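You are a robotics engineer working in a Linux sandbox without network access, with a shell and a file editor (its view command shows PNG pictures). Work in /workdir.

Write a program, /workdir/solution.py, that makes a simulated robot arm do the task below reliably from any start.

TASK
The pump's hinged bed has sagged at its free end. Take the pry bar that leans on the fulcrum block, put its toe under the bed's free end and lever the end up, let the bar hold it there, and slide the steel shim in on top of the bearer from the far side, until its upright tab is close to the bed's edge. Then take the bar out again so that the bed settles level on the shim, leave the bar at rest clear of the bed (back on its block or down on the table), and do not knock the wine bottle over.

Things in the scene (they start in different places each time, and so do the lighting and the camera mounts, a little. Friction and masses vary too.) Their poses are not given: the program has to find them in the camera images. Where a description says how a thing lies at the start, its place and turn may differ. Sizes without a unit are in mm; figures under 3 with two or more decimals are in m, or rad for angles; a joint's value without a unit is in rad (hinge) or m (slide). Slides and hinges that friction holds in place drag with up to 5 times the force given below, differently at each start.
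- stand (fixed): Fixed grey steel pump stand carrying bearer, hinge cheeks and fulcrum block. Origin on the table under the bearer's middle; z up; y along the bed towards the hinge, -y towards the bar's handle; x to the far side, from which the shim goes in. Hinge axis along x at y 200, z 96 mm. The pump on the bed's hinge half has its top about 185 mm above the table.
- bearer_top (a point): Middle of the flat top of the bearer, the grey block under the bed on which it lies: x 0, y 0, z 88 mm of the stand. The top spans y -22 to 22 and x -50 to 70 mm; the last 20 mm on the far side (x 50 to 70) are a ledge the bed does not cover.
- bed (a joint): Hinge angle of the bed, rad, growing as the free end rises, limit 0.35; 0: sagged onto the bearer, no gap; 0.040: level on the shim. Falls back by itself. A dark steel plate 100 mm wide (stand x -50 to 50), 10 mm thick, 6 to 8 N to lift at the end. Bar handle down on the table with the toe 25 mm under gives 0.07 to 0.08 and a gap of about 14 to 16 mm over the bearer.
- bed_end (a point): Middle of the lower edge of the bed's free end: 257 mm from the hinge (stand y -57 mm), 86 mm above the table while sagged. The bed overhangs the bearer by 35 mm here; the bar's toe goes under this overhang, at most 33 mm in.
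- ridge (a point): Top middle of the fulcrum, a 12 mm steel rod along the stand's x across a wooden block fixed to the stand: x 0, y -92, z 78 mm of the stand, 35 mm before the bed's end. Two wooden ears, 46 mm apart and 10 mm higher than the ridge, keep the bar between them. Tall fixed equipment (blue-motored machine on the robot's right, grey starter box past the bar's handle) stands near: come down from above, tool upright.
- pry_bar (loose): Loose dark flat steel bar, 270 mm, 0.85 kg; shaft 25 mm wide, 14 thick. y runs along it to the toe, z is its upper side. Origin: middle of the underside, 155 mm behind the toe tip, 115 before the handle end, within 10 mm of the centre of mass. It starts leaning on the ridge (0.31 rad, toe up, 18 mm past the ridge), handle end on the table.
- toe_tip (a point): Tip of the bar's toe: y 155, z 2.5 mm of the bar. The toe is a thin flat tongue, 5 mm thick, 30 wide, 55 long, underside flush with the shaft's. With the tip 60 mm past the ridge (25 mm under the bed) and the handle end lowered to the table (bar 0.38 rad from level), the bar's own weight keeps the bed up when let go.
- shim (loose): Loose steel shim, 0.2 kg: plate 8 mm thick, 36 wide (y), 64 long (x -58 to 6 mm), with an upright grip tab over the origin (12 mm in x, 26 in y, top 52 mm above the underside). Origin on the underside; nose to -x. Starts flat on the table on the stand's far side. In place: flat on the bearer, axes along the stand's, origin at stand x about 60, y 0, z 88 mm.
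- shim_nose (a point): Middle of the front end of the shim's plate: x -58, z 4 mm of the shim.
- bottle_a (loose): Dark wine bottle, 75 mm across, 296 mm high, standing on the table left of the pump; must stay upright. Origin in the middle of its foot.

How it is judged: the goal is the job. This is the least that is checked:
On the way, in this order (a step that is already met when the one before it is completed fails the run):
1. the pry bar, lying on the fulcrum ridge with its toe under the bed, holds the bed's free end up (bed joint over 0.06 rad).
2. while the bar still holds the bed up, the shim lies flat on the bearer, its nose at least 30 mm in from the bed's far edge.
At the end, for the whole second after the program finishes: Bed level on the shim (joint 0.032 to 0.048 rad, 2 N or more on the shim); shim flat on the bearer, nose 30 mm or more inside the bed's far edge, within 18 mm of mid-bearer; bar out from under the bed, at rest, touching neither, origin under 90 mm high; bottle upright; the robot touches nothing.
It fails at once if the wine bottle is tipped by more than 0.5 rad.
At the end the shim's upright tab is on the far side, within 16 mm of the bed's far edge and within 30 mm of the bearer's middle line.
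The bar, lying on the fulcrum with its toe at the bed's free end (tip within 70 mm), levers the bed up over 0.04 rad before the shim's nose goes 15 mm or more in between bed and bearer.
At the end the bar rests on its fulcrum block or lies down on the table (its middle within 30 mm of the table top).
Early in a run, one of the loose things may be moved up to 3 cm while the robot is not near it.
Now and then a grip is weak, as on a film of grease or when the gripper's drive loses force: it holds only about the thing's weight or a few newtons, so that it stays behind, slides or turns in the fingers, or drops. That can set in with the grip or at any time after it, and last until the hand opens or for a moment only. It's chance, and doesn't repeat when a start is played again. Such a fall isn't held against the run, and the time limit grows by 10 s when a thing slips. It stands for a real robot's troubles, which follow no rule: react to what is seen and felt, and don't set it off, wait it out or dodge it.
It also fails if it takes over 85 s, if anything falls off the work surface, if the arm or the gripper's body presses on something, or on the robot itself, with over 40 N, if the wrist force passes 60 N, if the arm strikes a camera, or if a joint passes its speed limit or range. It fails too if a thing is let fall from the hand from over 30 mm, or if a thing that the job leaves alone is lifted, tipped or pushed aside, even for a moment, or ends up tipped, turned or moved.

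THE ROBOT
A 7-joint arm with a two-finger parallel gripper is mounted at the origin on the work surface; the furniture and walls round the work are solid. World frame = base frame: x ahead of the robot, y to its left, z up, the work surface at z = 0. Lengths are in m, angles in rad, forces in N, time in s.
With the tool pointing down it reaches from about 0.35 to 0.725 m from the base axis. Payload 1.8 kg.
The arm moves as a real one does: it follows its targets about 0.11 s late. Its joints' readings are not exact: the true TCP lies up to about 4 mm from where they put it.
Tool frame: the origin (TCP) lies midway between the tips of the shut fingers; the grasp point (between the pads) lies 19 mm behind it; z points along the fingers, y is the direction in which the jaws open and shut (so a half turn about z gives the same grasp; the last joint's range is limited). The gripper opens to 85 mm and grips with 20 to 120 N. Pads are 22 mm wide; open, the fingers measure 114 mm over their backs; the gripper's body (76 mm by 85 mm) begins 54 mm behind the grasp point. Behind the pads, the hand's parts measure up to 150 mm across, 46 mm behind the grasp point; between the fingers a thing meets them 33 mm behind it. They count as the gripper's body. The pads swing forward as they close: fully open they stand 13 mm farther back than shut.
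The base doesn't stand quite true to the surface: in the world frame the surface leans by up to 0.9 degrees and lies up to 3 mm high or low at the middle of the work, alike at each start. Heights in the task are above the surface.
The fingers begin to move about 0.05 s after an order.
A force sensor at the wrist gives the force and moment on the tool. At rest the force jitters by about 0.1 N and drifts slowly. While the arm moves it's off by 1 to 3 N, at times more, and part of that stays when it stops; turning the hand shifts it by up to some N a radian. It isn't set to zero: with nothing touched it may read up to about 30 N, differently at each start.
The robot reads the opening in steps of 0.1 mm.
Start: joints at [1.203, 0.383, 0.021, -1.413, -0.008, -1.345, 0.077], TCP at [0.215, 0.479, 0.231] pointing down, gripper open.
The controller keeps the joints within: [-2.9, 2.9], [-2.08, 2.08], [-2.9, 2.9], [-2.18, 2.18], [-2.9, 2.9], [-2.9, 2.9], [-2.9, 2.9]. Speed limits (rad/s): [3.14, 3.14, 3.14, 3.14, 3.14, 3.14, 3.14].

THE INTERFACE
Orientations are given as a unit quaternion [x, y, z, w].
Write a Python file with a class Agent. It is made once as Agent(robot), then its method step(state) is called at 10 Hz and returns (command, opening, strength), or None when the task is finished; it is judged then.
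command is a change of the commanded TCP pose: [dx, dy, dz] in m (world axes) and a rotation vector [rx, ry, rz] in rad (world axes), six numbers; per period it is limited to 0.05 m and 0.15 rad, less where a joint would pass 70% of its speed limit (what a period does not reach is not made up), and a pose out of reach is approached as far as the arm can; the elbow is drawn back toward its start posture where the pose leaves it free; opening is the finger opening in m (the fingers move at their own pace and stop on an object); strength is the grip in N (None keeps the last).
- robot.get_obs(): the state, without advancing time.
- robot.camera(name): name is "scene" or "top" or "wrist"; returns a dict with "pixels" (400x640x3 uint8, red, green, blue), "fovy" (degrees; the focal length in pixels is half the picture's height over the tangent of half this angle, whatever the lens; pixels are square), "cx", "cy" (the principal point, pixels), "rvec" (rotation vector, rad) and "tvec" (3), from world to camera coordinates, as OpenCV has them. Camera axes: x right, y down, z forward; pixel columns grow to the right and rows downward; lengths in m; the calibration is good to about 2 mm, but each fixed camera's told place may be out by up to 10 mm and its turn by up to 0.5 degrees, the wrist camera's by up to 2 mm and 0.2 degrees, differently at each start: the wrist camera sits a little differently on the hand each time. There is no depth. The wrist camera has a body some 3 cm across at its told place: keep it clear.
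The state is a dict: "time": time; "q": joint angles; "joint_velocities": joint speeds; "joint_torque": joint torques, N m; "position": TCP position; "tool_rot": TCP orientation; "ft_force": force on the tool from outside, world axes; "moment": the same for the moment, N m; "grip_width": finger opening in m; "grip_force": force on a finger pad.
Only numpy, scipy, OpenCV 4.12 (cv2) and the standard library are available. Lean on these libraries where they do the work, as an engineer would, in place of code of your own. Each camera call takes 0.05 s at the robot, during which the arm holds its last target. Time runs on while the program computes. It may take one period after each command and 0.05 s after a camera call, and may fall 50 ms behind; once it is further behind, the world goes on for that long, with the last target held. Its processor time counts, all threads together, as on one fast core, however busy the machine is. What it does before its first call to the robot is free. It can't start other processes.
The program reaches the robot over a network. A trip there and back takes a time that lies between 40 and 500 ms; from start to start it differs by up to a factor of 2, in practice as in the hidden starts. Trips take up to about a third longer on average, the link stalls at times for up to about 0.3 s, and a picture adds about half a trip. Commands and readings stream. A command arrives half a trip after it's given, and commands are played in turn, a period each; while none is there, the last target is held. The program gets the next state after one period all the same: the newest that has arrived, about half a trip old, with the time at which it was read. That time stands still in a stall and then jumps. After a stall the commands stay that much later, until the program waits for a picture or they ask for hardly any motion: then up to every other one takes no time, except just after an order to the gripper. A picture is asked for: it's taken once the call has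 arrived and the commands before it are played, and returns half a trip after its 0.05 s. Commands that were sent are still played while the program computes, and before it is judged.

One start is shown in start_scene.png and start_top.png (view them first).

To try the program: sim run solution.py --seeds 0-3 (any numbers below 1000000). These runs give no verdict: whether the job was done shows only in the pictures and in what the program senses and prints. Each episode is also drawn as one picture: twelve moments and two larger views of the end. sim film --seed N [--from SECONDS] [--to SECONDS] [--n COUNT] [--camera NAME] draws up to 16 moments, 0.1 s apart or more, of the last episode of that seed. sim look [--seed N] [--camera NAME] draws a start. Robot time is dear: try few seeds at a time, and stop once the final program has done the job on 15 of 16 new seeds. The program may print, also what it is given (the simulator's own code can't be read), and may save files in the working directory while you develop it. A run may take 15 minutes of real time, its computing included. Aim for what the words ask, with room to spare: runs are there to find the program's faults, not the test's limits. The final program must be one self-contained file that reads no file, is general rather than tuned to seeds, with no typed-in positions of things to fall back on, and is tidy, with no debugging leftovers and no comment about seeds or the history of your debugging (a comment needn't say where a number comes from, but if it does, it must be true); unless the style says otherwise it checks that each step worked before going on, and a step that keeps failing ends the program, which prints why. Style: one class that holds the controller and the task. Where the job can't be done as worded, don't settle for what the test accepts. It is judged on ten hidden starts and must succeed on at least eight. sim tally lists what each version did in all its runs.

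View /workdir/start_scene.png

View /workdir/start_top.png

```bash
cd /workdir; ls -la; sim --help; sim run --help; sim film --help; sim look --help; nproc; python3 -V
```

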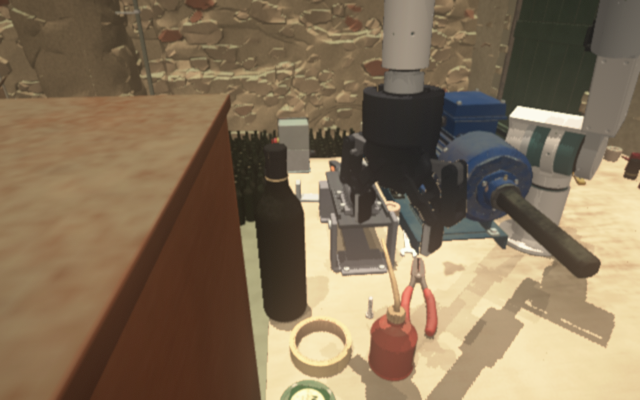

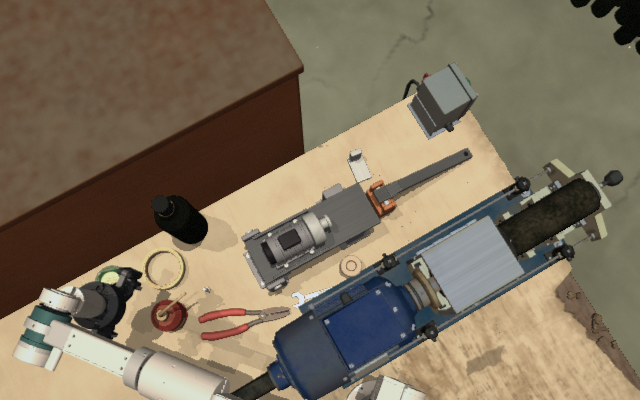

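```text
total 652
drwxr-xr-x  3 agent agent   4096 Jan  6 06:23 .
drwxr-xr-x 23 root  root    4096 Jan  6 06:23 ..
drwxr-xr-x  2 agent agent   4096 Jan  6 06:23 pics
-rw-r--r--  1 agent agent 288472 Jan  1  1970 start_scene.png
-rw-r--r--  1 agent agent 363229 Jan  1  1970 start_top.png
usage: sim [-h] {run,look,film,tally} ...

positional arguments:
  {run,look,film,tally}

options:
  -h, --help            show this help message and exit
usage: sim run [-h] [--seeds SEEDS] [--film] program

positional arguments:
  program

options:
  -h, --help     show this help message and exit
  --seeds SEEDS
  --film
usage: sim film [-h] [--seed SEED] [--from START] [--to STOP] [--n N]
                [--camera CAMERA]

options:
  -h, --help       show this help message and exit
  --seed SEED
  --from START
  --to STOP
  --n N
  --camera CAMERA
usage: sim look [-h] [--seed SEED] [--camera CAMERA]

options:
  -h, --help       show this help message and exit
  --seed SEED
  --camera CAMERA
4
Python 3.13.15
```

```bash
cd /workdir; for s in 0 1 2 3; do sim look --seed $s --camera top; done; sim look --seed 0 --camera wrist; sim look --seed 0; ls pics; sim tally
```

```text
picture: /workdir/pics/look_1.png
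picture: /workdir/pics/look_2.png
picture: /workdir/pics/look_3.png
picture: /workdir/pics/look_4.png
picture: /workdir/pics/look_5.png
picture: /workdir/pics/look_6.png
look_1.png
look_2.png
look_3.png
look_4.png
look_5.png
look_6.png
no runs yet
```

View /workdir/pics/look_1.png

View /workdir/pics/look_2.png

View /workdir/pics/look_3.png

View /workdir/pics/look_4.png

View /workdir/pics/look_5.png

View /workdir/pics/look_6.png

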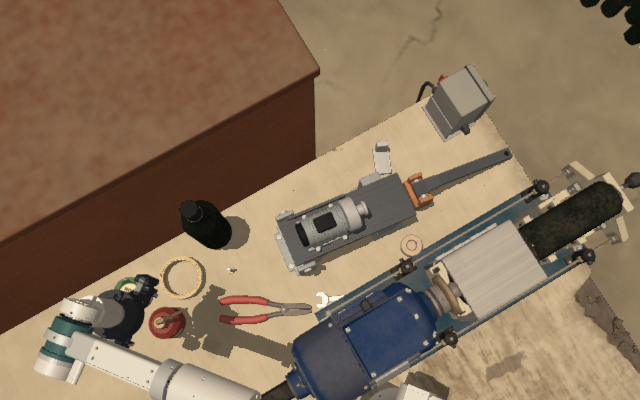

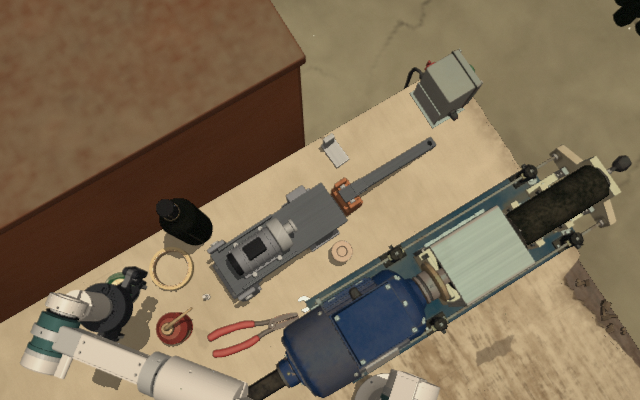

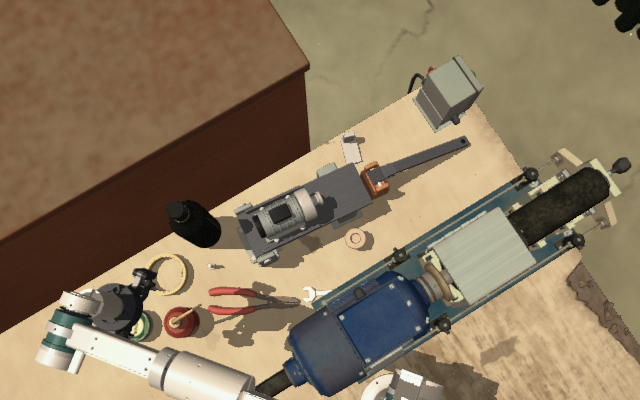

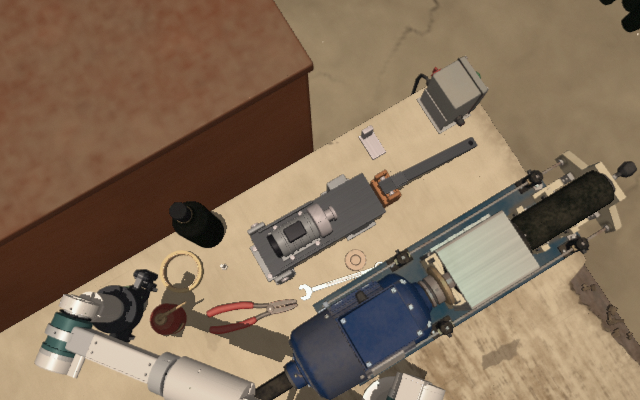

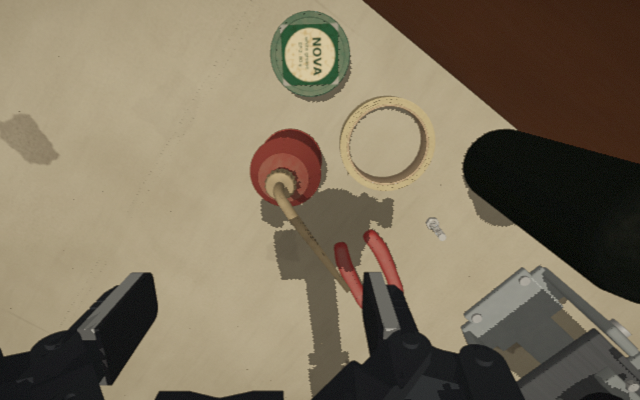

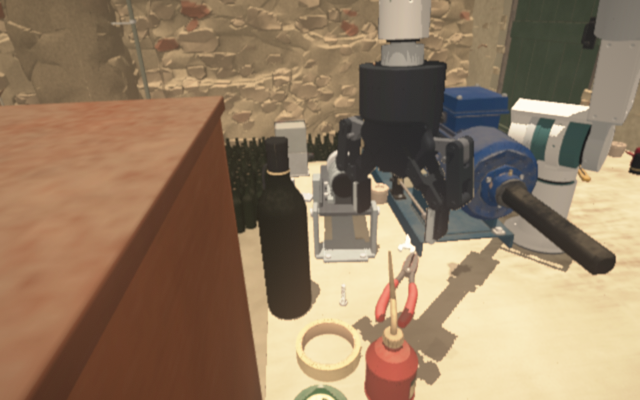

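```bash
cd /workdir; mkdir -p dev d; cat > dev/p0.py <<'E'
import numpy as np, cv2, pickle, time
from scipy.spatial.transform import Rotation as R
class Agent:
    def __init__(s, robot):
        s.r=robot
    def step(s, st):
        print(st)
        out={}
        for n in ['top','scene','wrist']:
            c=s.r.camera(n); out[n]=c
            Rm=R.from_rotvec(c['rvec']).as_matrix()
            print(n,{k:v for k,v in c.items() if k!='pixels'}, -Rm.T@c['tvec'], Rm)
        out['st']=st
        pickle.dump(out,open('/workdir/d/p0_%d.pkl'%int(time.time()*10),'wb'))
        return None
E
sim run dev/p0.py --seeds 0; ls d pics
```

```text
seed 0: ran (1.67 s)
  peaks (forces smoothed over 0.04 s; joint_speed as a share of its limit): {'wrist_N': 0.22, 'joint_speed': 0.01}
  printed:
    {'time': 0.0, 'q': array([ 1.20074148,  0.38329651,  0.02564378, -1.41725986, -0.00175204,
           -1.34584404,  0.07437668]), 'joint_velocities': array([ 1.76767901e-03, -5.65997195e-04,  1.79371344e-03, -8.39400984e-04,
            2.99413882e-02,  1.66206226e-03, -3.28877830e-05]), 'joint_torque': array([ 2.41401532e-01, -2.20939780e+01, -7.08509464e-01,  7.35057714e+00,
           -4.17351319e-01,  2.21717072e-03,  1.36143920e-02]), 'position': array([0.21226717, 0.47834286, 0.22955404]), 'tool_rot': array([ 0.83892969,  0.54422049, -0.0042514 , -0.00172092]), 'ft_force': array([  5.16075475,  10.07481048, -16.88524813]), 'moment': array([ 0.23448296, -0.3088539 , -0.11372888]), 'grip_force': 0.0, 'grip_width': 0.0854}
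    top {'fovy': 36.07992026145607, 'cx': 319.6807910301504, 'cy': 194.6789082527965, 'rvec': array([ 2.10501418, -2.11844646,  0.2393327 ]), 'tvec': array([0.1594732 , 0.4819734 , 1.29582799])} [0.19434678 0.17049435 1.36750183] [[-0.00734636 -0.99993165  0.00909486]
     [-0.97675722  0.00522708 -0.21428488]
     [ 0.2142227  -0.01045768 -0.97672886]]
    scene {'fovy': 56.335819169774155, 'cx': 324.6307274744616, 'cy': 194.99125242405722, 'rvec': array([ 0.47682075, -2.43415656,  1.51347853]), 'tvec': array([0.45530523, 0.08522466, 0.81490684])} [0.13432489 0.81382579 0.44529054] [[-0.91919532 -0.39286114 -0.02720446]
     [-0.14939738  0.41180112 -0.89894397]
     [ 0.36436298 -0.82224082 -0.43721809]]
    wrist {'fovy': 58.190294209031855, 'cx': 316.85401832410105, 'cy': 198.56181180490879, 'rvec': array([-2.75466594,  0.58389491,  0.11149184]), 'tvec': array([-0.02206913,  0.45280544,  0.55003605])} [0.27079023 0.54460049 0.37167517] [[ 0.91331716 -0.40713888 -0.00947115]
     [-0.38198438 -0.86448953  0.32671974]
     [-0.14120802 -0.29478091 -0.94507381]]
1 run
d:
p0_17992167406.pkl

pics:
look_1.png
look_2.png
look_3.png
look_4.png
look_5.png
look_6.png
```

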